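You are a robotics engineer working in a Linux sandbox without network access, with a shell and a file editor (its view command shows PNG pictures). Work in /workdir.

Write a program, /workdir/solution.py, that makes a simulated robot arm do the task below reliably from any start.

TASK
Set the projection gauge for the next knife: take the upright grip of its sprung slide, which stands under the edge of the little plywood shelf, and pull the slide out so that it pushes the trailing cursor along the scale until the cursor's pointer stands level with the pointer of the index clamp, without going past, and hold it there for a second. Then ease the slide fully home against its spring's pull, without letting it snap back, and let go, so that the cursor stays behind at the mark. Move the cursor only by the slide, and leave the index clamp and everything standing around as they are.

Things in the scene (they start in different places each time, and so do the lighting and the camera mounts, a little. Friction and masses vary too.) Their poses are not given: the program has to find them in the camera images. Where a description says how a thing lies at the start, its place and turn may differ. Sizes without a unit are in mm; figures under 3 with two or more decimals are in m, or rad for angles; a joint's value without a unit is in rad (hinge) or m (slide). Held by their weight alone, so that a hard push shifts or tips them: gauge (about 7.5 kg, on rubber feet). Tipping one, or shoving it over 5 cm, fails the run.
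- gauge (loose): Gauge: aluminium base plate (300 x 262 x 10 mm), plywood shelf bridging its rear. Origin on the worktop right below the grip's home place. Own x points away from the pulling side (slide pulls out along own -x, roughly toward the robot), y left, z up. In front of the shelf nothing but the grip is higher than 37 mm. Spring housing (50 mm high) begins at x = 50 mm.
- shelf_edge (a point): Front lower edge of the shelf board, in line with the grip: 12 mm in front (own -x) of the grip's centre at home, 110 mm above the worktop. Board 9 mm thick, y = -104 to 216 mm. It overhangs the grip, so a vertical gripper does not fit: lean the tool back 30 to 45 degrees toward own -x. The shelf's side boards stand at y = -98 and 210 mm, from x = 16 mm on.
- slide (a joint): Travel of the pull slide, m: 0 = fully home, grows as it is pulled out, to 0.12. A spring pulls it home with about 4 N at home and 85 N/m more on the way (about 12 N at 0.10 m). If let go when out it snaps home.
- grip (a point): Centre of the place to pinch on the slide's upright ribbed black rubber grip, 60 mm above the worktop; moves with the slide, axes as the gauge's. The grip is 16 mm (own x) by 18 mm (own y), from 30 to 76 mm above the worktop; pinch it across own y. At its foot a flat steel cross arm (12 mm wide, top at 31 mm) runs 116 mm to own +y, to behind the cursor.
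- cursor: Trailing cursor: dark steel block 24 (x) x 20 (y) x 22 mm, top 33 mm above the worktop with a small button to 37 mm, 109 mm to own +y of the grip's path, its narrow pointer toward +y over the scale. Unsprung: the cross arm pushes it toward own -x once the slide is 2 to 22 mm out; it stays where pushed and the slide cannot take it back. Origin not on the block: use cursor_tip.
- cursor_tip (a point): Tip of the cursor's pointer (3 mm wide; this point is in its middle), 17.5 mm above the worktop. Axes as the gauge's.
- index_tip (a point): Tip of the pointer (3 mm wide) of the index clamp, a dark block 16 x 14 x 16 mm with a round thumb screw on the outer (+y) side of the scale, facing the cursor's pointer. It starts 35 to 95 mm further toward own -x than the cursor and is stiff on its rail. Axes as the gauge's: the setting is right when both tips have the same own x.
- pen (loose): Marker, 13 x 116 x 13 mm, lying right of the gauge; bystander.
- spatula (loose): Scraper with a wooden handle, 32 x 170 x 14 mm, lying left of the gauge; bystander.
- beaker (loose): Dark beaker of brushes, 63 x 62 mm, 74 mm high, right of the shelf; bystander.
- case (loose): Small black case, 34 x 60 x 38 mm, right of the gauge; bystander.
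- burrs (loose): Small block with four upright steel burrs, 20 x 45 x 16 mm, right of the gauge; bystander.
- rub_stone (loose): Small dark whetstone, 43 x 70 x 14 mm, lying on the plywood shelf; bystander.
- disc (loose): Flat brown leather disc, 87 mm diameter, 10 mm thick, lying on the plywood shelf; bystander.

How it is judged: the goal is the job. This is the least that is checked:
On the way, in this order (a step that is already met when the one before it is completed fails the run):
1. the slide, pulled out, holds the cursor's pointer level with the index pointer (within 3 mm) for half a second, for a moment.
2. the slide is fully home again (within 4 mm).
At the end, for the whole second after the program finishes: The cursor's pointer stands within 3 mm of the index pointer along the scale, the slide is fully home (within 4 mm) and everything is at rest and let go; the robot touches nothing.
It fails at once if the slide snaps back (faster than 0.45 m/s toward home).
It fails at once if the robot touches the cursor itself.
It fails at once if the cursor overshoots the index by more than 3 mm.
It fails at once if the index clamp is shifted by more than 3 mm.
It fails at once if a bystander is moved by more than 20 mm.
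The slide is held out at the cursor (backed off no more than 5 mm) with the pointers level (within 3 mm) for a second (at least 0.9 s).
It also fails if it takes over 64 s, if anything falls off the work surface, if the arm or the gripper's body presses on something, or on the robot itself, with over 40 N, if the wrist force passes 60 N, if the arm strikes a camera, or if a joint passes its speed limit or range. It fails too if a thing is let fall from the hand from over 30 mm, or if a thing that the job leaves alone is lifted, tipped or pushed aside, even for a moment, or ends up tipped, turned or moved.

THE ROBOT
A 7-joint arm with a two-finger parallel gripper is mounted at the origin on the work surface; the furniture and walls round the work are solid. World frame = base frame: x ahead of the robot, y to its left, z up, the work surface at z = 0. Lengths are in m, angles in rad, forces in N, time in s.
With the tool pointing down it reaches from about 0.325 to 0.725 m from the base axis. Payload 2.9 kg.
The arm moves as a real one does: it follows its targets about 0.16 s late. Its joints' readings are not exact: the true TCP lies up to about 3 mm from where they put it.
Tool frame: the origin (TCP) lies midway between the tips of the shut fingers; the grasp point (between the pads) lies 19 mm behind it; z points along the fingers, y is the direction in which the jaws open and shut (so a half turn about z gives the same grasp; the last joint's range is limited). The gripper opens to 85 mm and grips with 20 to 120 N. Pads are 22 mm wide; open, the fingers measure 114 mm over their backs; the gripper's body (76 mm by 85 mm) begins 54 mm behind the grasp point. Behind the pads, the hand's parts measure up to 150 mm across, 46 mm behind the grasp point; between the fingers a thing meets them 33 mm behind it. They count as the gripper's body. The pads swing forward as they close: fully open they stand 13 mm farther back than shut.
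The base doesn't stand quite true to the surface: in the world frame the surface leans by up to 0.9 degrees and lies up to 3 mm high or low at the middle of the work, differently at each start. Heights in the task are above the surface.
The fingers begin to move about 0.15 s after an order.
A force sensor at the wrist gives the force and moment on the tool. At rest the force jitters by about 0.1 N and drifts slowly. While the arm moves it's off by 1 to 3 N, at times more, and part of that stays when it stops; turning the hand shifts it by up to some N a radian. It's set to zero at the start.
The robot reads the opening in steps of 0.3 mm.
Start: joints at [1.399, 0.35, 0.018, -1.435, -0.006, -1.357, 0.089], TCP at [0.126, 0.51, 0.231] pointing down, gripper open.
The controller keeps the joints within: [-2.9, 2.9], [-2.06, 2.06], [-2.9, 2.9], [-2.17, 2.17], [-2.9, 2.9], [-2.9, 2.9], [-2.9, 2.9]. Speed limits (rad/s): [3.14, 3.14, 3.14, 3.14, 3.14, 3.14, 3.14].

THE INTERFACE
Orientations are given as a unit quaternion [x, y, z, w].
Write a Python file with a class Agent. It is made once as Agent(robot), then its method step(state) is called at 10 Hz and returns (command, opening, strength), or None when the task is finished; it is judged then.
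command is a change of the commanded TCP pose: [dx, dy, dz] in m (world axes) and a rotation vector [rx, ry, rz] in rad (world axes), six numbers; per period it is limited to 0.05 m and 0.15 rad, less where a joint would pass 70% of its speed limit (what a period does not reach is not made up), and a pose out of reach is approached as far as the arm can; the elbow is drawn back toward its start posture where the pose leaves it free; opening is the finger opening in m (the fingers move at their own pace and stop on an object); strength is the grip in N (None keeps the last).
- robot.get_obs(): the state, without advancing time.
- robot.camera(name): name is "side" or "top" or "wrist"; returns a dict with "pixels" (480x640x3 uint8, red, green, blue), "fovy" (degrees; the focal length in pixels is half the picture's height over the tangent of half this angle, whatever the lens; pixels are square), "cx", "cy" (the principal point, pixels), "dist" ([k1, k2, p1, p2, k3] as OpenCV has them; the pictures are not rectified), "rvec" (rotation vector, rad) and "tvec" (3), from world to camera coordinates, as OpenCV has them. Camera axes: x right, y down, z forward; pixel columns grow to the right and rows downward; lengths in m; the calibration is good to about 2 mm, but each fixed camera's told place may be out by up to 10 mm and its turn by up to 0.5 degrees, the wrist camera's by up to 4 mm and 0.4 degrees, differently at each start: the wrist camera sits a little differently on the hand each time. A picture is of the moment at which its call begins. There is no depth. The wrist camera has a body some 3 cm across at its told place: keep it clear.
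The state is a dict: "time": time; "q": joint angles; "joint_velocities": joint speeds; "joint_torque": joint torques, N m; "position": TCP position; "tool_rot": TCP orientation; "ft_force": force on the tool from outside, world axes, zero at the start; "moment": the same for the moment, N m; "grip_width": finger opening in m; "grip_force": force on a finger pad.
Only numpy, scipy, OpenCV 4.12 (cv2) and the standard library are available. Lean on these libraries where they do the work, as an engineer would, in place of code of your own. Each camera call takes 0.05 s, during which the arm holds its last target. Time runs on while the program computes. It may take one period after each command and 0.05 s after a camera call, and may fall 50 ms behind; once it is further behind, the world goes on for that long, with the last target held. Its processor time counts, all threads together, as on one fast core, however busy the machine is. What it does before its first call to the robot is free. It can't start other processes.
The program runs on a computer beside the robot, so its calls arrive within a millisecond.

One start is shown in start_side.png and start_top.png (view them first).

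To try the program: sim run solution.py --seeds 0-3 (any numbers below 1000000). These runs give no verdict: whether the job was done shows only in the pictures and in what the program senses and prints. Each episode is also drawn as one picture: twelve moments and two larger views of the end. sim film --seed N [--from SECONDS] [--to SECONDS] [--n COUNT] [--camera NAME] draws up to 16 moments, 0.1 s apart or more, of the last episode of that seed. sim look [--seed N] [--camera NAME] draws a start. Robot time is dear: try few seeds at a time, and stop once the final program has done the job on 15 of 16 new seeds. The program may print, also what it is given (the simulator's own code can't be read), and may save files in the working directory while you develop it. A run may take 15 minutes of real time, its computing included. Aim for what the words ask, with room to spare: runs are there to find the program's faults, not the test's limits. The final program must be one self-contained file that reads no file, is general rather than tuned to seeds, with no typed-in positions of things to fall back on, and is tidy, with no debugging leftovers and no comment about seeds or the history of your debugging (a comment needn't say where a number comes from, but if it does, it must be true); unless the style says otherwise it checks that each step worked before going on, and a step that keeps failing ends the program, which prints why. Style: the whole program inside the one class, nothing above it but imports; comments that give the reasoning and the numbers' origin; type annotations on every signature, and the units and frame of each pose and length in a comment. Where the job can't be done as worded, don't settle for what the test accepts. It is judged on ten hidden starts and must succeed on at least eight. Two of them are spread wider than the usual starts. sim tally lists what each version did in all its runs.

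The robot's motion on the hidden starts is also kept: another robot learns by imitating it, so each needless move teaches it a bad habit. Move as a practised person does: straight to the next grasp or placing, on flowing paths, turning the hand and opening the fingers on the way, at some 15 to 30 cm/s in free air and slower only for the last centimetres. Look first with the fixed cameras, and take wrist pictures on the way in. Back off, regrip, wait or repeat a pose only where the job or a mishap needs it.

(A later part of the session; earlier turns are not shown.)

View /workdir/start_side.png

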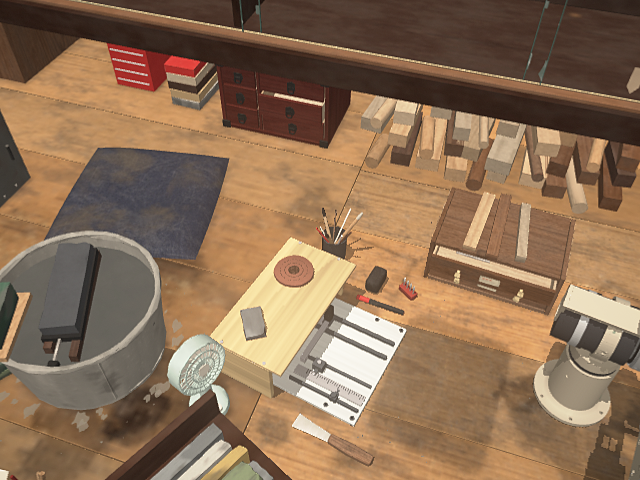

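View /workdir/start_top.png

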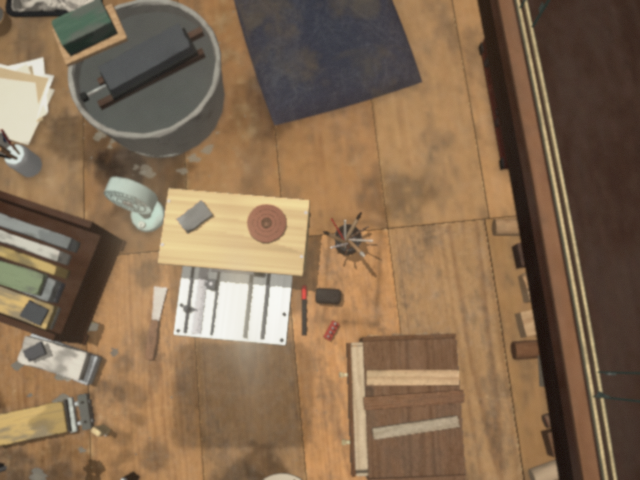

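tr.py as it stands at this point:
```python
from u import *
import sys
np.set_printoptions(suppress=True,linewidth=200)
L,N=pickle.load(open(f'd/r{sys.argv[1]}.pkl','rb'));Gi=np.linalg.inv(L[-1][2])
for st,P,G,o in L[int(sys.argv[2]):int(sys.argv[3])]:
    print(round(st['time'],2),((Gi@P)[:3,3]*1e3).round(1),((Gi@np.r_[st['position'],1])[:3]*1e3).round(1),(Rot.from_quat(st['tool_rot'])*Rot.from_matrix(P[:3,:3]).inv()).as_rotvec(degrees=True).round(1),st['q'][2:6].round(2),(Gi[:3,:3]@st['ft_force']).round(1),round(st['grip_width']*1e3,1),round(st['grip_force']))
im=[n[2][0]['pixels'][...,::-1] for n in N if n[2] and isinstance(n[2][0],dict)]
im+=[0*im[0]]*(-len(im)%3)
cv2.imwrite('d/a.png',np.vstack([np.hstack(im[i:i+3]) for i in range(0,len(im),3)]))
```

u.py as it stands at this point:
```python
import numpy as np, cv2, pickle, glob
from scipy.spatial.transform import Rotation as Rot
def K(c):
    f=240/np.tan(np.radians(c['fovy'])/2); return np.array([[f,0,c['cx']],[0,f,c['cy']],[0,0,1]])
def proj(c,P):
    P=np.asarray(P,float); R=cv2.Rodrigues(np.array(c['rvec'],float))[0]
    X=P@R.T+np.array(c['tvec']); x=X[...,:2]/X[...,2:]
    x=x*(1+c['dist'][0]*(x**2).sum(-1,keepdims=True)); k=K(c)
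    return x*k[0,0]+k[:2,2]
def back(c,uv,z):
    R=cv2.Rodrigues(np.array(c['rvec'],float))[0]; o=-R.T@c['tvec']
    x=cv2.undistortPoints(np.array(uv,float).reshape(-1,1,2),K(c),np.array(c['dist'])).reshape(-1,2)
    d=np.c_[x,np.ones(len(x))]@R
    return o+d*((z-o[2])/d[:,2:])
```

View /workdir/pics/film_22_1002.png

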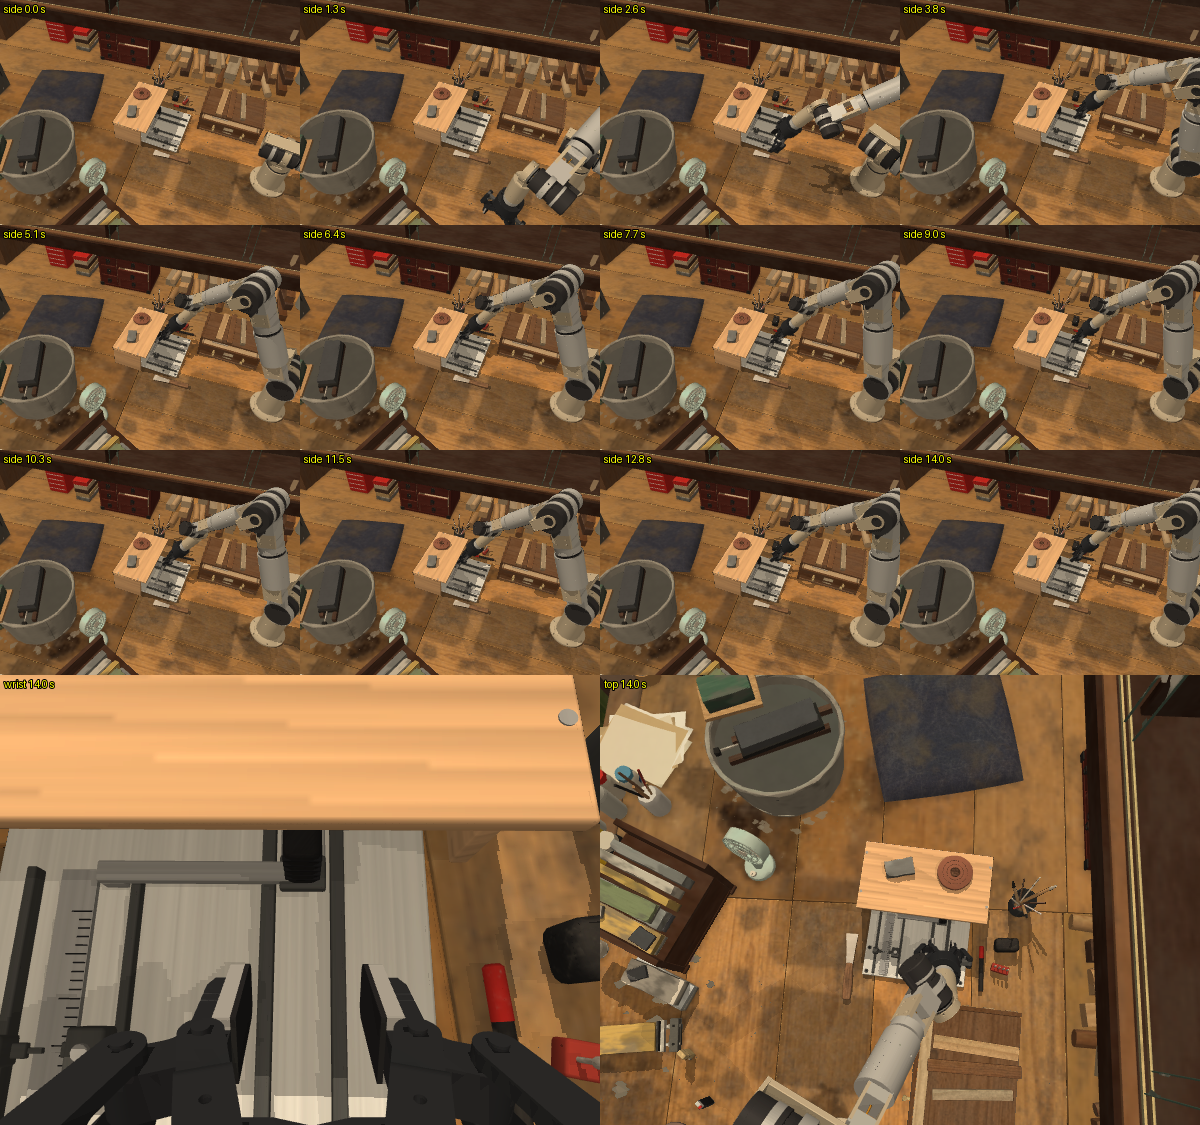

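```bash
cd /workdir; sed -n '245,470p' solution.py
```

```bash
cd /workdir; sim run solution.py --seeds 1004-1015 | grep -v drawn
```

```text
        """Transform from a position (m) and a rotation vector (rad), both in the parent frame."""
        return RigidTransform.from_components(np.array(position, float),
                                              Rotation.from_rotvec(np.array(turn, float)))

    def _hand(self) -> RigidTransform:
        """The tool's pose (world) as the joints read it."""
        return self._pose(self.state["position"],
                          Rotation.from_quat(self.state["tool_rot"]).as_rotvec())

    def _place(self) -> np.ndarray:
        """The TCP (m, gauge frame) as the joints read it."""
        return self.gauge.inv().apply(self.state["position"])

    def _travel(self) -> float:
        """How far out the held slide is (m), by the joints."""
        return self.home_x - self._place()[0]

    def _planned_travel(self) -> float:
        """How far out the held slide was last sent (m)."""
        return self.home_x - self.gauge.inv().apply(self.plan.translation)[0]

    def _force(self) -> np.ndarray:
        """Force on the tool (N, gauge axes) since the tare."""
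        return self.gauge.rotation.inv().apply(self.state["ft_force"] - self.tare)

    def _holding(self) -> bool:
        """Whether the pads squeeze something as wide as the grip (they sink in about 2 mm)."""
        return self.state["grip_force"] > 20 and abs(self.state["grip_width"] - self.GRIP_WIDTH) < 0.005

    def _glide(self, length: float, cruise: float, braking: float) -> Generator[float, None, None]:
        """Distance covered (m) after each period of a move; cruise in m/s, braking in m/s^2.

        It gathers speed four times as briskly as it brakes.
        """
        covered = speed = 0.0
        while covered < length:
            stoppable = np.sqrt(2 * braking * (length - covered)) - braking * self.PERIOD / 2
            speed = max(min(speed + 4 * braking * self.PERIOD, cruise, stoppable), 0.005)
            covered = min(covered + speed * self.PERIOD, length)
            yield covered

    def _follow(self, pose: RigidTransform, opening: float, on_grip: bool = False) -> Order:
        """The order that takes the tool on to `pose` (world), with the fingers at `opening` (m)."""
        force = self._force()
        # Well below the 40 N that the robot may press with and that could shift the gauge.
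        if np.linalg.norm(force) > (32 if on_grip else 20):
            raise RuntimeError(f"unexpected force on the hand: {force.round(1)} N")
        # Friction and load keep the arm some mm off its target, so each order also takes
        # out a share of the distance to where the arm should be by now.
        self.trail.append((self.state["time"], *self.plan.translation))
        times, *track = np.transpose(self.trail[-5:])
        due = np.array([np.interp(times[-1] - self.LAG, times, axis) for axis in track])
        trim = 0.17 * (due - self.state["position"]).clip(-0.005, 0.005)
        turn = (pose.rotation * self.plan.rotation.inv()).as_rotvec()
        if on_grip:
            # Across the rails the slide sets the position: give way instead, at 0.05 mm per N
            # and period, to forces over the 7 N or so that the pull itself brings about.
            along = self.gauge.rotation.inv().apply(trim)[0]
            trim = self.gauge.rotation.apply([along, *5e-5 * (force - force.clip(-7, 7))[1:]])
        elif np.linalg.norm(turn) < 0.002:
            turn += 0.15 * (pose.rotation * self._hand().rotation.inv()).as_rotvec().clip(-0.01, 0.01)
        shift = pose.translation - self.plan.translation
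        self.plan = pose
        return np.append(shift + trim, turn), opening, self.STRENGTH

    def _move_to(self, point: np.ndarray) -> Steps:
        """Move the TCP straight to `point` (m, gauge frame) with the fingers ajar."""
        start = self.plan
        way = self.gauge.apply(point) - start.translation
        length = np.linalg.norm(way)
        for covered in self._glide(length, 0.2, 0.2):
            yield self._follow(self._pose(way * covered / length) * start, self.AJAR)

    def _slide_to(self, travel: float) -> Order:
        """The order that takes the held slide to `travel` (m) along its rails."""
        if not self._holding():
            raise RuntimeError("the grip has slipped from the fingers")
        shift = self.gauge.rotation.apply([self._planned_travel() - travel, 0, 0])
        return self._follow(self._pose(shift) * self.plan, 0.0, on_grip=True)

    def _await(self, done: Callable[[], bool], opening: float, failure: str,
               on_grip: bool = False) -> Steps:
        """Keep the planned pose, fingers at `opening` (m), until `done`; give up after 4 s."""
        until = self.state["time"] + 4
        while not done():
            if self.state["time"] > until:
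                raise RuntimeError(failure)
            yield self._follow(self.plan, opening, on_grip)

    # ------------------------------------------------------------------ looking

    def _calibrate_wrist(self) -> None:
        """Find the wrist camera's true place on the hand from the open pads, which it sees."""
        picture = self._picture("wrist")
        y = self.state["grip_width"] / 2
        # A black pad's outline (m, tool frame) as traced in wrist pictures of the open hand:
        # the tip's corner, the tip, the lower edge and the seam with the grey finger.
        outline = [((0.0095, y, -0.0163), (0.0095, y + 0.002, -0.0163)),
                   ((-0.006, y, -0.014), (0.0075, y, -0.014)),
                   ((-0.011, y, -0.040), (-0.011, y, -0.019)),
                   ((0.011, y + 0.0008, -0.024), (0.011, y + 0.0008, -0.050))]
        mirror = np.array([1, -1, 1])
        lines = [(a, b, 10, self.STEP) for a, b in outline]
        lines += [(b * mirror, a * mirror, 10, self.STEP) for a, b in outline]
        self.told_mount = picture["view"] * self._hand()
        # The pads cannot tell a small turn from a shift, and the shift is the larger error.
        self.mount, fitting = self._fit(picture, self.told_mount, self._marks(lines),
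                                        (24, 10, 4, 2.5), (0.001, 0.003))
        if fitting.mean() < 0.5:
            raise RuntimeError("the wrist camera does not show the finger pads")

    def _find_gauge(self) -> None:
        """Find the gauge roughly: slide a template of its plate over the top camera's picture."""
        pitch = 0.004  # m per cell
        corner = np.array([0.05, -0.6, self.PLATE_TOP])  # world; all the worktop within reach ahead
        plan = self._plan_view(self._picture("top"), RigidTransform.identity(), corner, (240, 290), pitch)
        # Bright and, above all, not brown: shadows change the brightness but not the colour.
        red, blue = self._log(plan[..., 0]), self._log(plan[..., 2])
        white = blue + 2 * (blue - red)
        middle = np.array([-0.100, 0.056, self.PLATE_TOP])  # of the plate's open part; gauge frame
        half = round(0.175 / pitch)  # the template holds that part at any yaw
        u, v = np.meshgrid(*[np.arange(-half, half + 1) * pitch] * 2)
        found = []
        for yaw in np.radians(np.arange(-44, 45, 2)):
            x = middle[0] + np.cos(yaw) * u + np.sin(yaw) * v
            y = middle[1] - np.sin(yaw) * u + np.cos(yaw) * v
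            bright = (x > self.PLATE_FRONT) & (y > self.PLATE_RIGHT) & (y < self.PLATE_LEFT)
            for rail_y, half_width, _ in self.RAILS:
                bright &= (abs(y - rail_y) > half_width + 0.001) | (x < self.RAIL_FRONT)
            # The plate in front of the shelf, less its dark rails and a rim of worktop 20 mm wide.
            used = ((x > self.PLATE_FRONT - 0.02) & (x < -0.04)
                    & (y > self.PLATE_RIGHT - 0.02) & (y < self.PLATE_LEFT + 0.02))
            plus, minus = used & bright, used & ~bright
            template = (plus / plus.sum() - minus / minus.sum()).astype(np.float32)
            _, contrast, _, at = cv2.minMaxLoc(cv2.matchTemplate(white, template, cv2.TM_CCORR))
            found.append((contrast, yaw, at))
        contrast, yaw, (column, row) = max(found)
        if contrast < 0.6:  # the plate scores 1.1 to 1.6
            raise RuntimeError("the top camera does not show the gauge")
        centre = corner + pitch * np.array([column + half, row + half, 0])
        self.gauge = self._pose(centre, (0, 0, yaw)) * self._pose(-middle)

    def _survey(self) -> bool:
        """Fix the gauge and read the index in a wrist picture; whether the index is now known."""
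        picture = self._wrist_picture()
        gauge = self._fit_gauge(picture, rough=not self.readings)
        if gauge is not None:
            self.gauge = gauge
            # Both sides of the 3 mm pointer and of its 8 mm root, over the index's whole range.
            edges = [(side * half, y_from, y_to, self.POINTER_Z, side) for side in (1, -1)
                     for half, y_from, y_to in ((0.0015, 0.1395, 0.145), (0.004, 0.147, 0.152))]
            index = self._locate(picture, gauge, edges, -0.148, -0.040)
            if index is not None:
                self.readings.append(index)
        return self._index_known()

    def _index_known(self) -> bool:
        """Whether the last two readings of the index agree to about a pixel (0.7 mm)."""
        return len(self.readings) > 1 and abs(self.readings[-1] - self.readings[-2]) < 0.0007

    def _align(self) -> bool:
        """Refresh the gauge's pose from a wrist picture; whether that worked."""
        gauge = self._fit_gauge(self._wrist_picture())
        if gauge is not None:
            self.gauge = gauge
        return gauge is not None

    def _travel_error(self) -> float | None:
        """How far (m) the pushed cursor is seen behind where the joints put it; None if unseen."""
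        picture = self._wrist_picture()
        gauge = self._fit_gauge(picture)
        if gauge is None:
            return None
        expected = self.PUSHED_X - self._travel()
        # The picture's border leaves only the inner half of the block and of its bright button.
        edges = [(side * 0.0117, 0.101, 0.107, 0.0325, side) for side in (1, -1)]
        edges += [(side * 0.0039, 0.1065, 0.1085, 0.0365, -side) for side in (1, -1)]
        seen = self._locate(picture, gauge, edges, expected - 0.005, expected + 0.005)
        return None if seen is None else seen - expected

    def _fit_gauge(self, picture: dict, rough: bool = False) -> RigidTransform | None:
        """The gauge's pose (world) from a wrist picture, or None if the model does not fit.

        Starts from the present estimate, which is good to 4 mm, or to 25 mm if `rough`.
        """
        view = picture["view"] * self.gauge
        if rough:
            # Only the borders between wood and metal cannot be mistaken from that far.
            marks = self._gauge_marks(picture, view)
            view, _ = self._fit(picture, view, marks[marks[:, 6] == self.METAL], (64, 32, 16),
                                (0.002, 0.004))
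        marks = self._gauge_marks(picture, view)
        # The ticks repeat every 5 mm, so they join in only once the fit is close.
        view, _ = self._fit(picture, view, marks[marks[:, 6] != self.TICK], (10, 5), (0.005, 0.005))
        view, fitting = self._fit(picture, view, marks, (3, 2.5), (0.005, 0.005))
        # Rails and ticks also fit a pose shifted along them; the shelf's and plate's fronts do not.
        fronts = fitting[(marks[:, 6] == self.METAL) & (marks[:, 3] == 0)]
        if fitting.sum() < max(0.55 * len(marks), 40) or (len(fronts) > 8 and fronts.mean() < 0.5):
            return None
        return picture["view"].inv() * view

    def _gauge_marks(self, picture: dict, view: RigidTransform) -> np.ndarray:
        """Marks (m, gauge frame) on the fixed parts that the wrist camera sees with this `view`."""
        eye = view.inv().translation
        top, front, left, right = self.PLATE_TOP, self.PLATE_FRONT, self.PLATE_LEFT, self.PLATE_RIGHT
        rim = [(0.01, left, top), (front, left, top), (front, right, top), (0.01, right, top)]
        lines = [(a, b, 20, self.METAL) for a, b in zip(rim, rim[1:])]
        shelf = self.SHELF_UNDER + 0.001  # the board's edge is rounded
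        lines.append(((self.SHELF_X, -0.04, shelf), (self.SHELF_X, 0.16, shelf), 24, self.METAL))
        for y, half_width, height in self.RAILS:
            for side in (1, -1):
                # A rail's outline is its foot on the near side and its top on the far side.
                edge = y + side * half_width
                z = top if side * (eye[1] - edge) > 0 else height
                ends = [(self.RAIL_FRONT + 0.004, edge, z), (-0.01, edge, z)]
                lines.append((*ends[::side], 14, self.STEP))
        lines += [((x, 0.133, 0.012), (x, 0.135, 0.012), 3, self.LONG_TICK) for x in self.TICKS[::5]]
        lines += [((x, 0.126, 0.012), (x, 0.128, 0.012), 2, self.TICK) for x in self.TICKS]
        ring = [0.005 * np.array([np.cos(a), -np.sin(a), 0]) for a in np.arange(9) * np.pi / 4]
        for x, y in self.SCREWS:
            lines += [((x, y, 0.011) + a, (x, y, 0.011) + b, 1, self.STEP)
                      for a, b in zip(ring, ring[1:])]
        marks = self._marks(lines)
        points = view.apply(marks[:, :3])
        centre = np.array(picture["pixels"].shape[1::-1]) / 2
        inside = (abs(self._project(picture, points) - centre) < centre - 4).all(1)
```

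```text
seed 1004: ran (14.95 s)
  peaks (forces smoothed over 0.04 s; joint_speed as a share of its limit): {'wrist_N': 19.83, 'joint_speed': 0.5}
  printed:
    Held with the cursor 1.4 mm short of the index.
    The slide is home and let go.
seed 1005: ran (14.15 s)
  peaks (forces smoothed over 0.04 s; joint_speed as a share of its limit): {'wrist_N': 19.22, 'joint_speed': 0.52}
  printed:
    Held with the cursor 1.1 mm short of the index.
    The slide is home and let go.
seed 1006: ran (13.35 s)
  peaks (forces smoothed over 0.04 s; joint_speed as a share of its limit): {'wrist_N': 17.34, 'joint_speed': 0.37}
  printed:
    Held with the cursor 1.1 mm short of the index.
    The slide is home and let go.
seed 1007: ran (14.5 s)
  peaks (forces smoothed over 0.04 s; joint_speed as a share of its limit): {'wrist_N': 19.57, 'joint_speed': 0.57}
  printed:
    Held with the cursor 0.5 mm short of the index.
    The slide is home and let go.
seed 1008: ran (13.75 s)
  peaks (forces smoothed over 0.04 s; joint_speed as a share of its limit): {'wrist_N': 16.89, 'joint_speed': 0.65}
  printed:
    Held with the cursor 1.4 mm short of the index.
    The slide is home and let go.
seed 1009: ran (13.75 s)
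  peaks (forces smoothed over 0.04 s; joint_speed as a share of its limit): {'wrist_N': 28.05, 'joint_speed': 0.58}
  printed:
    Held with the cursor 1.2 mm short of the index.
    The slide is home and let go.
seed 1010: ran (5.75 s)
  peaks (forces smoothed over 0.04 s; joint_speed as a share of its limit): {'wrist_N': 45.94, 'joint_speed': 0.66}
  printed:
    Stopped: unexpected force on the hand: [-31.7  12.8  31.2] N
seed 1011: ran (13.25 s)
  peaks (forces smoothed over 0.04 s; joint_speed as a share of its limit): {'wrist_N': 15.0, 'joint_speed': 0.34}
  printed:
    Held with the cursor 1.0 mm short of the index.
    The slide is home and let go.
seed 1012: ran (13.75 s)
  peaks (forces smoothed over 0.04 s; joint_speed as a share of its limit): {'wrist_N': 17.43, 'joint_speed': 0.55}
  printed:
    Held with the cursor 1.3 mm short of the index.
    The slide is home and let go.
seed 1013: ran (13.85 s)
  peaks (forces smoothed over 0.04 s; joint_speed as a share of its limit): {'wrist_N': 22.72, 'joint_speed': 0.44}
  printed:
    Held with the cursor 1.1 mm short of the index.
    The slide is home and let go.
seed 1014: ran (5.95 s)
  peaks (forces smoothed over 0.04 s; joint_speed as a share of its limit): {'wrist_N': 43.26, 'joint_speed': 0.67}
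  printed:
    Stopped: unexpected force on the hand: [-32.3  16.   29.6] N
seed 1015: ran (12.85 s)
  peaks (forces smoothed over 0.04 s; joint_speed as a share of its limit): {'wrist_N': 14.25, 'joint_speed': 0.36}
  printed:
    Held with the cursor 1.1 mm short of the index.
    The slide is home and let go.
12 run
```

```bash
cd /workdir; cat solution.py dev.txt > dev.py; for s in 1010 1014; do sim run dev.py --seeds $s | tee o.txt;  python3 tr.py $(grep -oP 'log \K\d+' o.txt|tail -1) 28 70; done
```

```text
seed 1010: ran (5.75 s)
  peaks (forces smoothed over 0.04 s; joint_speed as a share of its limit): {'wrist_N': 45.94, 'joint_speed': 0.66}
  printed:
     t2.60 [-117  176  150] share 0.85 [ 7.8 -2.4  6. ]
          loc -105.05 
     t2.75 [-122  147  139] share 0.85 [ 0.7 -0.4 -1. ]
          loc -104.99 
     t3.80 [-67  24  61] share 0.70 [ 2.6 -0.1 -4.3]
    Stopped: unexpected force on the hand: [-31.7  12.8  31.2] N
    log 47878 cpu 0.054
seed 1010 drawn, picture: /workdir/pics/film_35_1010.png
1 run
3.0 [-101.4   50.   110.7] [-121.6  119.7  127. ] [-2.   3.7  4. ] [-0.86 -2.17  0.33 -0.39] [-0.4  0.8  0.2] 79.3 0
3.1 [-97.3  37.4 100.8] [-117.4  103.8  121.1] [-1.8  3.3  3.9] [-0.76 -2.16  0.43 -0.39] [-0.5  0.8  0.1] 65.9 0
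3.2 [-92.3  26.4  91. ] [-112.1   87.9  114.1] [-1.8  3.   3.7] [-0.67 -2.15  0.53 -0.39] [-0.2  0.6 -0.3] 51.1 0
3.3 [-86.2  17.3  81.6] [-107.2   73.4  105.6] [-1.8  2.8  3.6] [-0.6  -2.14  0.63 -0.4 ] [-0.9 -0.4  0.3] 40.1 0
3.4 [-78.5  10.4  72.9] [-101.8   60.5   96.7] [-1.7  2.6  3.5] [-0.53 -2.12  0.71 -0.4 ] [-0.9  0.7  0.6] 40.1 0
3.5 [-69.4   5.8  65.8] [-95.5  48.5  87.6] [-1.6  2.5  3.3] [-0.48 -2.11  0.78 -0.4 ] [-0.5  0.3  0.4] 40.1 0
3.6 [-59.6   3.2  60.5] [-88.5  37.   78.9] [-1.6  2.3  2.9] [-0.44 -2.09  0.84 -0.4 ] [0.3 0.3 0.6] 40.1 0
3.7 [-49.9   1.8  56.9] [-80.3  29.2  70.9] [-1.6  2.3  3. ] [-0.4  -2.07  0.88 -0.4 ] [-0.5 -0.5  0.2] 40.1 0
3.8 [-39.7   0.9  53.2] [-70.6  24.5  64.4] [-1.6  2.   2.9] [-0.38 -2.05  0.91 -0.4 ] [-0.7 -0.6 -0.1] 40.1 0
3.95 [-30.7   0.5  50.8] [-55.5  22.4  57.7] [-1.3  1.8  2.8] [-0.35 -2.02  0.94 -0.4 ] [-0.5  0.1  0.1] 40.1 0
4.05 [-22.8   0.2  49.3] [-44.9  21.5  54. ] [-1.3  1.7  2.9] [-0.34 -1.99  0.95 -0.4 ] [-0.9 -0.1  0.2] 40.1 0
4.15 [-16.1   0.1  48.3] [-34.6  21.3  50.7] [-1.1  1.7  2.9] [-0.33 -1.97  0.95 -0.41] [-0.3 -0.  -0.3] 40.1 0
4.25 [-10.5   0.1  47.8] [-25.1  21.4  48.4] [-0.9  1.7  2.8] [-0.32 -1.95  0.94 -0.41] [-0.1  0.4 -0.4] 40.1 0
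4.35 [-5.9  0.  47.4] [-17.4  20.8  46.8] [-0.6  1.8  2.6] [-0.32 -1.93  0.94 -0.41] [-3.9  0.8  3.6] 40.1 2
4.45 [-5.9  0.  47.4] [-15.7  19.9  45.5] [-0.2  2.3  2.2] [-0.31 -1.92  0.92 -0.42] [-31.7  12.8  31.2] 40.1 16
seed 1014: ran (5.95 s)
  peaks (forces smoothed over 0.04 s; joint_speed as a share of its limit): {'wrist_N': 43.26, 'joint_speed': 0.67}
  printed:
     t2.80 [-116  183  158] share 0.81 [ 4.8 -2.8 -1.5]
          loc -84.55 
     t2.95 [-116  155  155] share 0.75 [ 0.3 -0.2 -0.6]
          loc -84.58 
     t4.00 [-65  25  63] share 0.78 [ 2.7 -0.9 -2.3]
    Stopped: unexpected force on the hand: [-32.3  16.   29.6] N
    log 47650 cpu 0.046
seed 1014 drawn, picture: /workdir/pics/film_36_1014.png
1 run
2.95 [-108.4   87.   134.5] [-120.5  157.3  155.7] [-1.1  1.7  2. ] [-0.88 -2.13  0.29 -0.44] [ 0.  -0.9  0.5] 84.9 0
3.1 [-105.4   70.5  124.3] [-116.9  137.2  148.1] [-1.1  1.5  2.1] [-0.79 -2.11  0.45 -0.45] [-1.   0.9  0.2] 84.9 0
3.2 [-102.2   55.7  114. ] [-113.3  124.9  140.8] [-1.1  1.4  2.4] [-0.73 -2.09  0.55 -0.47] [-0.4  0.5  0. ] 79.3 0
3.3 [-98.5  42.4 103.7] [-109.6  109.2  131.7] [-1.1  1.3  2.5] [-0.66 -2.08  0.66 -0.48] [-1.   0.4 -0.6] 65.9 0
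3.4 [-94.1  30.8  93.6] [-106.    92.1  121.6] [-1.   1.2  2.3] [-0.61 -2.06  0.75 -0.49] [-1.3  0.5 -0.1] 51.1 0
3.5 [-88.5  21.   83.7] [-102.3   75.4  111.2] [-0.9  1.   1.9] [-0.56 -2.05  0.83 -0.51] [ 0.1 -0.2 -0.3] 40.1 0
3.6 [-81.6  13.2  74.5] [-98.7  59.9 100.6] [-1.2  1.   2. ] [-0.52 -2.03  0.89 -0.51] [-0.7  0.2 -0. ] 40.1 0
3.7 [-73.    7.8  66.6] [-93.   48.3  90.3] [-1.1  0.9  1.9] [-0.49 -2.01  0.94 -0.52] [-0.9  0.1  0.3] 40.1 0
3.8 [-63.4   4.5  60.5] [-86.1  38.3  80.7] [-1.   0.8  1.8] [-0.46 -2.    0.98 -0.52] [-0.1 -0.3  0.2] 40.1 0
3.9 [-53.6   2.8  56.2] [-77.9  30.7  72. ] [-0.9  0.7  1.8] [-0.43 -1.98  1.01 -0.52] [-0.2 -0.3 -0.5] 40.1 0
4.0 [-43.1   1.5  52.8] [-68.3  26.1  64.7] [-0.6  0.5  1.7] [-0.4  -1.95  1.04 -0.52] [-1.   0.6 -0.2] 40.1 0
4.15 [-33.8   0.8  50.5] [-52.4  23.3  57. ] [-0.3  0.2  1.7] [-0.37 -1.92  1.05 -0.51] [0.3 0.6 0.3] 40.1 0
4.25 [-25.6   0.4  49.1] [-41.5  22.7  53.3] [-0.1  0.1  1.6] [-0.36 -1.9   1.05 -0.51] [-0.9 -0.3  0.3] 40.1 0
4.35 [-18.5   0.2  48.2] [-31.1  22.   50.2] [0.  0.1 1.5] [-0.34 -1.88  1.04 -0.51] [-0.1  0.4  0.5] 40.1 0
4.45 [-12.5   0.1  47.6] [-22.4  21.1  47.9] [0.  0.2 1.5] [-0.33 -1.86  1.03 -0.5 ] [-0.1  0.1 -0.2] 40.1 0
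4.55 [-7.6  0.1 47.3] [-15.7  20.3  46.4] [0.4 0.4 0.9] [-0.31 -1.84  1.01 -0.5 ] [-11.1   1.2   7.5] 40.1 6
4.65 [-7.6  0.1 47.3] [-14.6  19.2  45.3] [0.6 0.8 0.8] [-0.31 -1.83  0.99 -0.5 ] [-32.3  16.   29.6] 40.1 16
```

```bash
cd /workdir; cat > lost.py <<'E'
from u import *
import sys
np.set_printoptions(suppress=True,linewidth=200)
for f in sys.argv[1:]:
  L,N=pickle.load(open(f'd/r{f}.pkl','rb'));print(f,L[-1][2][:2,3],np.degrees(np.arctan2(L[-1][2][1,0],L[-1][2][0,0])))
  t=np.array([l[0]['time'] for l in L]);P=np.array([l[1][:3,3] for l in L])
  for i,l in enumerate(L[:36]):
    if i<8:continue
    due=np.array([np.interp(t[i]-.145,t[1:],k[:-1]) for k in P.T]);st=l[0]
    print(round(t[i],2),'r %.3f z %.3f'%(np.hypot(*P[i,:2]),P[i,2]),((st['position']-due)*1e3).round(),st['q'].round(2),(st['joint_velocities']/3.14).round(2))
E
python3 lost.py 47878 47650
```

```text
47878 [ 0.57098544 -0.04638236] 11.578025654988414
0.9 r 0.493 z 0.211 [ 0. -0.  2.] [ 1.29  0.29 -0.07 -1.55 -0.   -1.25  0.  ] [-0.07 -0.06 -0.09 -0.13  0.    0.13 -0.  ]
1.0 r 0.488 z 0.208 [-1. -0.  1.] [ 1.27  0.27 -0.1  -1.6  -0.01 -1.21  0.01] [-0.06 -0.07 -0.1  -0.14 -0.03  0.14  0.04]
1.1 r 0.482 z 0.204 [ 0. -1.  1.] [ 1.26  0.25 -0.13 -1.64 -0.02 -1.16  0.03] [-0.06 -0.08 -0.1  -0.16 -0.04  0.17  0.08]
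1.2 r 0.477 z 0.201 [ 2. -3.  1.] [ 1.24  0.22 -0.16 -1.69 -0.03 -1.1   0.06] [-0.03 -0.09 -0.11 -0.17 -0.05  0.18  0.12]
1.3 r 0.470 z 0.198 [ 2. -2.  1.] [ 1.23  0.19 -0.19 -1.75 -0.05 -1.04  0.1 ] [-0.03 -0.09 -0.11 -0.18 -0.07  0.2   0.16]
1.4 r 0.464 z 0.195 [ 1. -2.  1.] [ 1.22  0.16 -0.23 -1.8  -0.08 -0.98  0.16] [-0.02 -0.1  -0.11 -0.18 -0.09  0.2   0.19]
1.5 r 0.457 z 0.192 [ 1. -2.  1.] [ 1.22  0.13 -0.26 -1.86 -0.11 -0.91  0.22] [-0.01 -0.1  -0.11 -0.19 -0.12  0.2   0.22]
1.6 r 0.450 z 0.189 [ 1. -2.  1.] [ 1.22  0.1  -0.29 -1.92 -0.15 -0.85  0.3 ] [-0.01 -0.1  -0.11 -0.19 -0.14  0.2   0.25]
1.7 r 0.443 z 0.186 [ 1. -2.  1.] [ 1.21  0.06 -0.33 -1.98 -0.2  -0.79  0.38] [-0.01 -0.11 -0.11 -0.19 -0.17  0.19  0.27]
1.8 r 0.436 z 0.183 [ 1. -2.  1.] [ 1.21  0.03 -0.36 -2.04 -0.26 -0.73  0.46] [-0.01 -0.1  -0.11 -0.19 -0.19  0.18  0.28]
1.9 r 0.431 z 0.179 [ 1. -3.  1.] [ 1.22  0.   -0.41 -2.1  -0.32 -0.68  0.55] [ 0.13 -0.08 -0.26 -0.16 -0.2   0.16  0.28]
2.0 r 0.428 z 0.175 [ 1. -4.  0.] [ 1.3  -0.02 -0.53 -2.14 -0.37 -0.63  0.63] [ 0.36 -0.02 -0.49 -0.1  -0.14  0.11  0.22]
2.1 r 0.426 z 0.171 [-5.  7. -2.] [ 1.46 -0.01 -0.71 -2.16 -0.39 -0.6   0.68] [ 0.58  0.06 -0.6  -0.04  0.    0.1   0.08]
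2.2 r 0.426 z 0.166 [-13.  21.  -8.] [ 1.65  0.02 -0.91 -2.17 -0.35 -0.56  0.67] [ 0.54  0.16 -0.62 -0.02  0.27  0.13 -0.17]
2.3 r 0.428 z 0.161 [-18.  31. -12.] [ 1.79  0.08 -1.09 -2.17 -0.24 -0.52  0.58] [ 0.27  0.18 -0.49 -0.01  0.42  0.13 -0.4 ]
2.4 r 0.431 z 0.154 [-18.  33. -11.] [ 1.82  0.13 -1.2  -2.17 -0.11 -0.48  0.43] [-0.05  0.12 -0.21  0.    0.4   0.11 -0.48]
2.5 r 0.434 z 0.147 [-17.  35.  -9.] [ 1.76  0.16 -1.23 -2.17  0.01 -0.45  0.28] [-0.28  0.04  0.01  0.    0.31  0.08 -0.49]
2.6 r 0.441 z 0.139 [-15.  32.  -7.] [ 1.64  0.16 -1.19 -2.17  0.09 -0.43  0.13] [-0.49  0.    0.2   0.    0.24  0.06 -0.46]
2.75 r 0.448 z 0.131 [-16.  31.  -4.] [ 1.42  0.15 -1.09 -2.17  0.18 -0.41 -0.05] [-0.47 -0.02  0.29  0.    0.16  0.04 -0.34]
2.9 r 0.454 z 0.121 [-18.  31.  -4.] [ 1.2   0.14 -0.96 -2.17  0.25 -0.4  -0.2 ] [-0.48 -0.01  0.29 -0.    0.19  0.02 -0.36]
3.0 r 0.461 z 0.111 [-19.  31.  -5.] [ 1.04  0.14 -0.86 -2.17  0.33 -0.39 -0.34] [-0.57  0.01  0.32  0.02  0.28  0.01 -0.48]
3.1 r 0.468 z 0.101 [-17.  30.  -3.] [ 0.86  0.15 -0.76 -2.16  0.43 -0.39 -0.49] [-0.54  0.05  0.3   0.03  0.32 -0.   -0.5 ]
3.2 r 0.476 z 0.091 [-15.  29.  -1.] [ 0.7   0.17 -0.67 -2.15  0.53 -0.39 -0.65] [-0.47  0.07  0.26  0.04  0.31 -0.   -0.47]
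3.3 r 0.485 z 0.082 [-14.  28.   1.] [ 0.57  0.19 -0.6  -2.14  0.63 -0.4  -0.79] [-0.4   0.08  0.22  0.04  0.29 -0.01 -0.42]
3.4 r 0.494 z 0.073 [-13.  27.   2.] [ 0.45  0.22 -0.53 -2.12  0.71 -0.4  -0.91] [-0.34  0.09  0.18  0.04  0.25 -0.01 -0.36]
3.5 r 0.504 z 0.066 [-12.  25.   2.] [ 0.35  0.25 -0.48 -2.11  0.78 -0.4  -1.02] [-0.28  0.1   0.15  0.05  0.21 -0.   -0.29]
3.6 r 0.515 z 0.061 [-11.  22.   2.] [ 0.27  0.29 -0.44 -2.09  0.84 -0.4  -1.1 ] [-0.23  0.1   0.13  0.06  0.16  0.   -0.22]
3.7 r 0.524 z 0.057 [-11.  20.   2.] [ 0.22  0.32 -0.4  -2.07  0.88 -0.4  -1.15] [-0.14  0.1   0.1   0.07  0.12  0.   -0.14]
47650 [ 0.58792617 -0.11217326] 12.003279156639422
0.9 r 0.491 z 0.213 [ 1. -1.  2.] [ 1.29  0.29 -0.06 -1.55 -0.   -1.26 -0.02] [-0.08 -0.06 -0.08 -0.11  0.    0.11 -0.03]
1.0 r 0.486 z 0.210 [-1. -0.  1.] [ 1.26  0.27 -0.09 -1.59 -0.   -1.23 -0.02] [-0.08 -0.07 -0.09 -0.13  0.    0.12 -0.  ]
1.1 r 0.481 z 0.208 [ 0. -2.  1.] [ 1.24  0.25 -0.12 -1.63 -0.01 -1.18 -0.02] [-0.08 -0.07 -0.09 -0.14 -0.02  0.15  0.03]
1.2 r 0.476 z 0.205 [ 2. -3.  1.] [ 1.22  0.22 -0.15 -1.67 -0.02 -1.14 -0.01] [-0.06 -0.08 -0.09 -0.14 -0.03  0.16  0.05]
1.3 r 0.471 z 0.202 [ 1. -2.  1.] [ 1.2   0.2  -0.18 -1.72 -0.03 -1.08  0.01] [-0.05 -0.08 -0.1  -0.15 -0.04  0.17  0.08]
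1.4 r 0.466 z 0.200 [ 1. -2.  1.] [ 1.19  0.17 -0.21 -1.77 -0.04 -1.03  0.04] [-0.05 -0.09 -0.1  -0.16 -0.05  0.18  0.11]
1.5 r 0.461 z 0.197 [ 1. -2.  1.] [ 1.17  0.15 -0.24 -1.82 -0.06 -0.97  0.08] [-0.04 -0.09 -0.1  -0.16 -0.07  0.18  0.13]
1.6 r 0.455 z 0.194 [ 1. -2.  0.] [ 1.16  0.12 -0.27 -1.87 -0.08 -0.91  0.12] [-0.04 -0.09 -0.1  -0.16 -0.08  0.19  0.15]
1.7 r 0.450 z 0.191 [ 1. -2.  0.] [ 1.15  0.09 -0.3  -1.92 -0.11 -0.86  0.17] [-0.04 -0.09 -0.1  -0.16 -0.09  0.18  0.16]
1.8 r 0.445 z 0.189 [ 0. -1.  0.] [ 1.13  0.06 -0.33 -1.97 -0.14 -0.8   0.23] [-0.04 -0.09 -0.1  -0.16 -0.11  0.18  0.17]
1.9 r 0.440 z 0.186 [ 0. -1.  0.] [ 1.12  0.03 -0.37 -2.02 -0.18 -0.74  0.28] [-0.04 -0.09 -0.1  -0.16 -0.12  0.18  0.18]
2.0 r 0.436 z 0.183 [ 0. -1.  0.] [ 1.11  0.   -0.4  -2.07 -0.22 -0.69  0.34] [-0.04 -0.09 -0.11 -0.15 -0.12  0.17  0.17]
2.1 r 0.433 z 0.179 [ 1. -2.  0.] [ 1.11 -0.02 -0.45 -2.11 -0.26 -0.64  0.39] [ 0.08 -0.07 -0.25 -0.13 -0.13  0.16  0.16]
2.2 r 0.432 z 0.176 [ 1. -5.  0.] [ 1.17 -0.04 -0.57 -2.15 -0.29 -0.59  0.44] [ 0.35 -0.02 -0.47 -0.08 -0.11  0.11  0.15]
2.3 r 0.433 z 0.172 [-3.  5. -0.] [ 1.32 -0.04 -0.74 -2.16 -0.32 -0.56  0.48] [ 0.55  0.01 -0.61 -0.03 -0.03  0.1   0.09]
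2.4 r 0.435 z 0.168 [-6. 16. -2.] [ 1.5  -0.02 -0.94 -2.17 -0.31 -0.53  0.48] [ 0.59  0.1  -0.66 -0.01  0.15  0.12 -0.1 ]
2.5 r 0.439 z 0.163 [-9. 26. -4.] [ 1.63  0.01 -1.1  -2.17 -0.23 -0.49  0.41] [ 0.13  0.09 -0.31  0.    0.28  0.12 -0.33]
2.6 r 0.444 z 0.157 [-10.  29.  -3.] [ 1.58  0.04 -1.13 -2.17 -0.14 -0.46  0.28] [-0.34  0.05  0.06  0.    0.32  0.08 -0.47]
2.7 r 0.450 z 0.150 [-12.  28.  -4.] [ 1.43  0.05 -1.08 -2.17 -0.03 -0.44  0.12] [-0.56  0.04  0.24  0.03  0.39  0.03 -0.58]
2.8 r 0.458 z 0.141 [-13.  30.  -2.] [ 1.25  0.06 -1.   -2.15  0.11 -0.44 -0.08] [-0.61  0.06  0.29  0.05  0.45 -0.   -0.66]
2.95 r 0.467 z 0.131 [-12.  30.   3.] [ 0.99  0.09 -0.88 -2.13  0.29 -0.44 -0.34] [-0.49  0.06  0.22  0.05  0.37 -0.03 -0.54]
3.1 r 0.475 z 0.121 [-12.  31.   5.] [ 0.79  0.13 -0.79 -2.11  0.45 -0.45 -0.57] [-0.41  0.08  0.19  0.04  0.32 -0.04 -0.46]
3.2 r 0.483 z 0.110 [-11.  31.   4.] [ 0.66  0.15 -0.73 -2.09  0.55 -0.47 -0.72] [-0.41  0.1   0.2   0.05  0.34 -0.05 -0.49]
3.3 r 0.492 z 0.100 [-9. 30.  3.] [ 0.53  0.19 -0.66 -2.08  0.66 -0.48 -0.88] [-0.42  0.11  0.18  0.05  0.31 -0.04 -0.46]
3.4 r 0.500 z 0.090 [-8. 29.  3.] [ 0.4   0.22 -0.61 -2.06  0.75 -0.49 -1.01] [-0.36  0.12  0.16  0.05  0.27 -0.04 -0.4 ]
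3.5 r 0.509 z 0.080 [-8. 26.  3.] [ 0.3   0.26 -0.56 -2.05  0.83 -0.51 -1.12] [-0.32  0.12  0.14  0.05  0.23 -0.03 -0.33]
3.6 r 0.519 z 0.070 [-8. 23.  3.] [ 0.21  0.3  -0.52 -2.03  0.89 -0.51 -1.22] [-0.25  0.12  0.12  0.05  0.19 -0.02 -0.27]
3.7 r 0.529 z 0.062 [-7. 22.  2.] [ 0.14  0.33 -0.49 -2.01  0.94 -0.52 -1.29] [-0.2   0.11  0.11  0.06  0.15 -0.01 -0.21]
```

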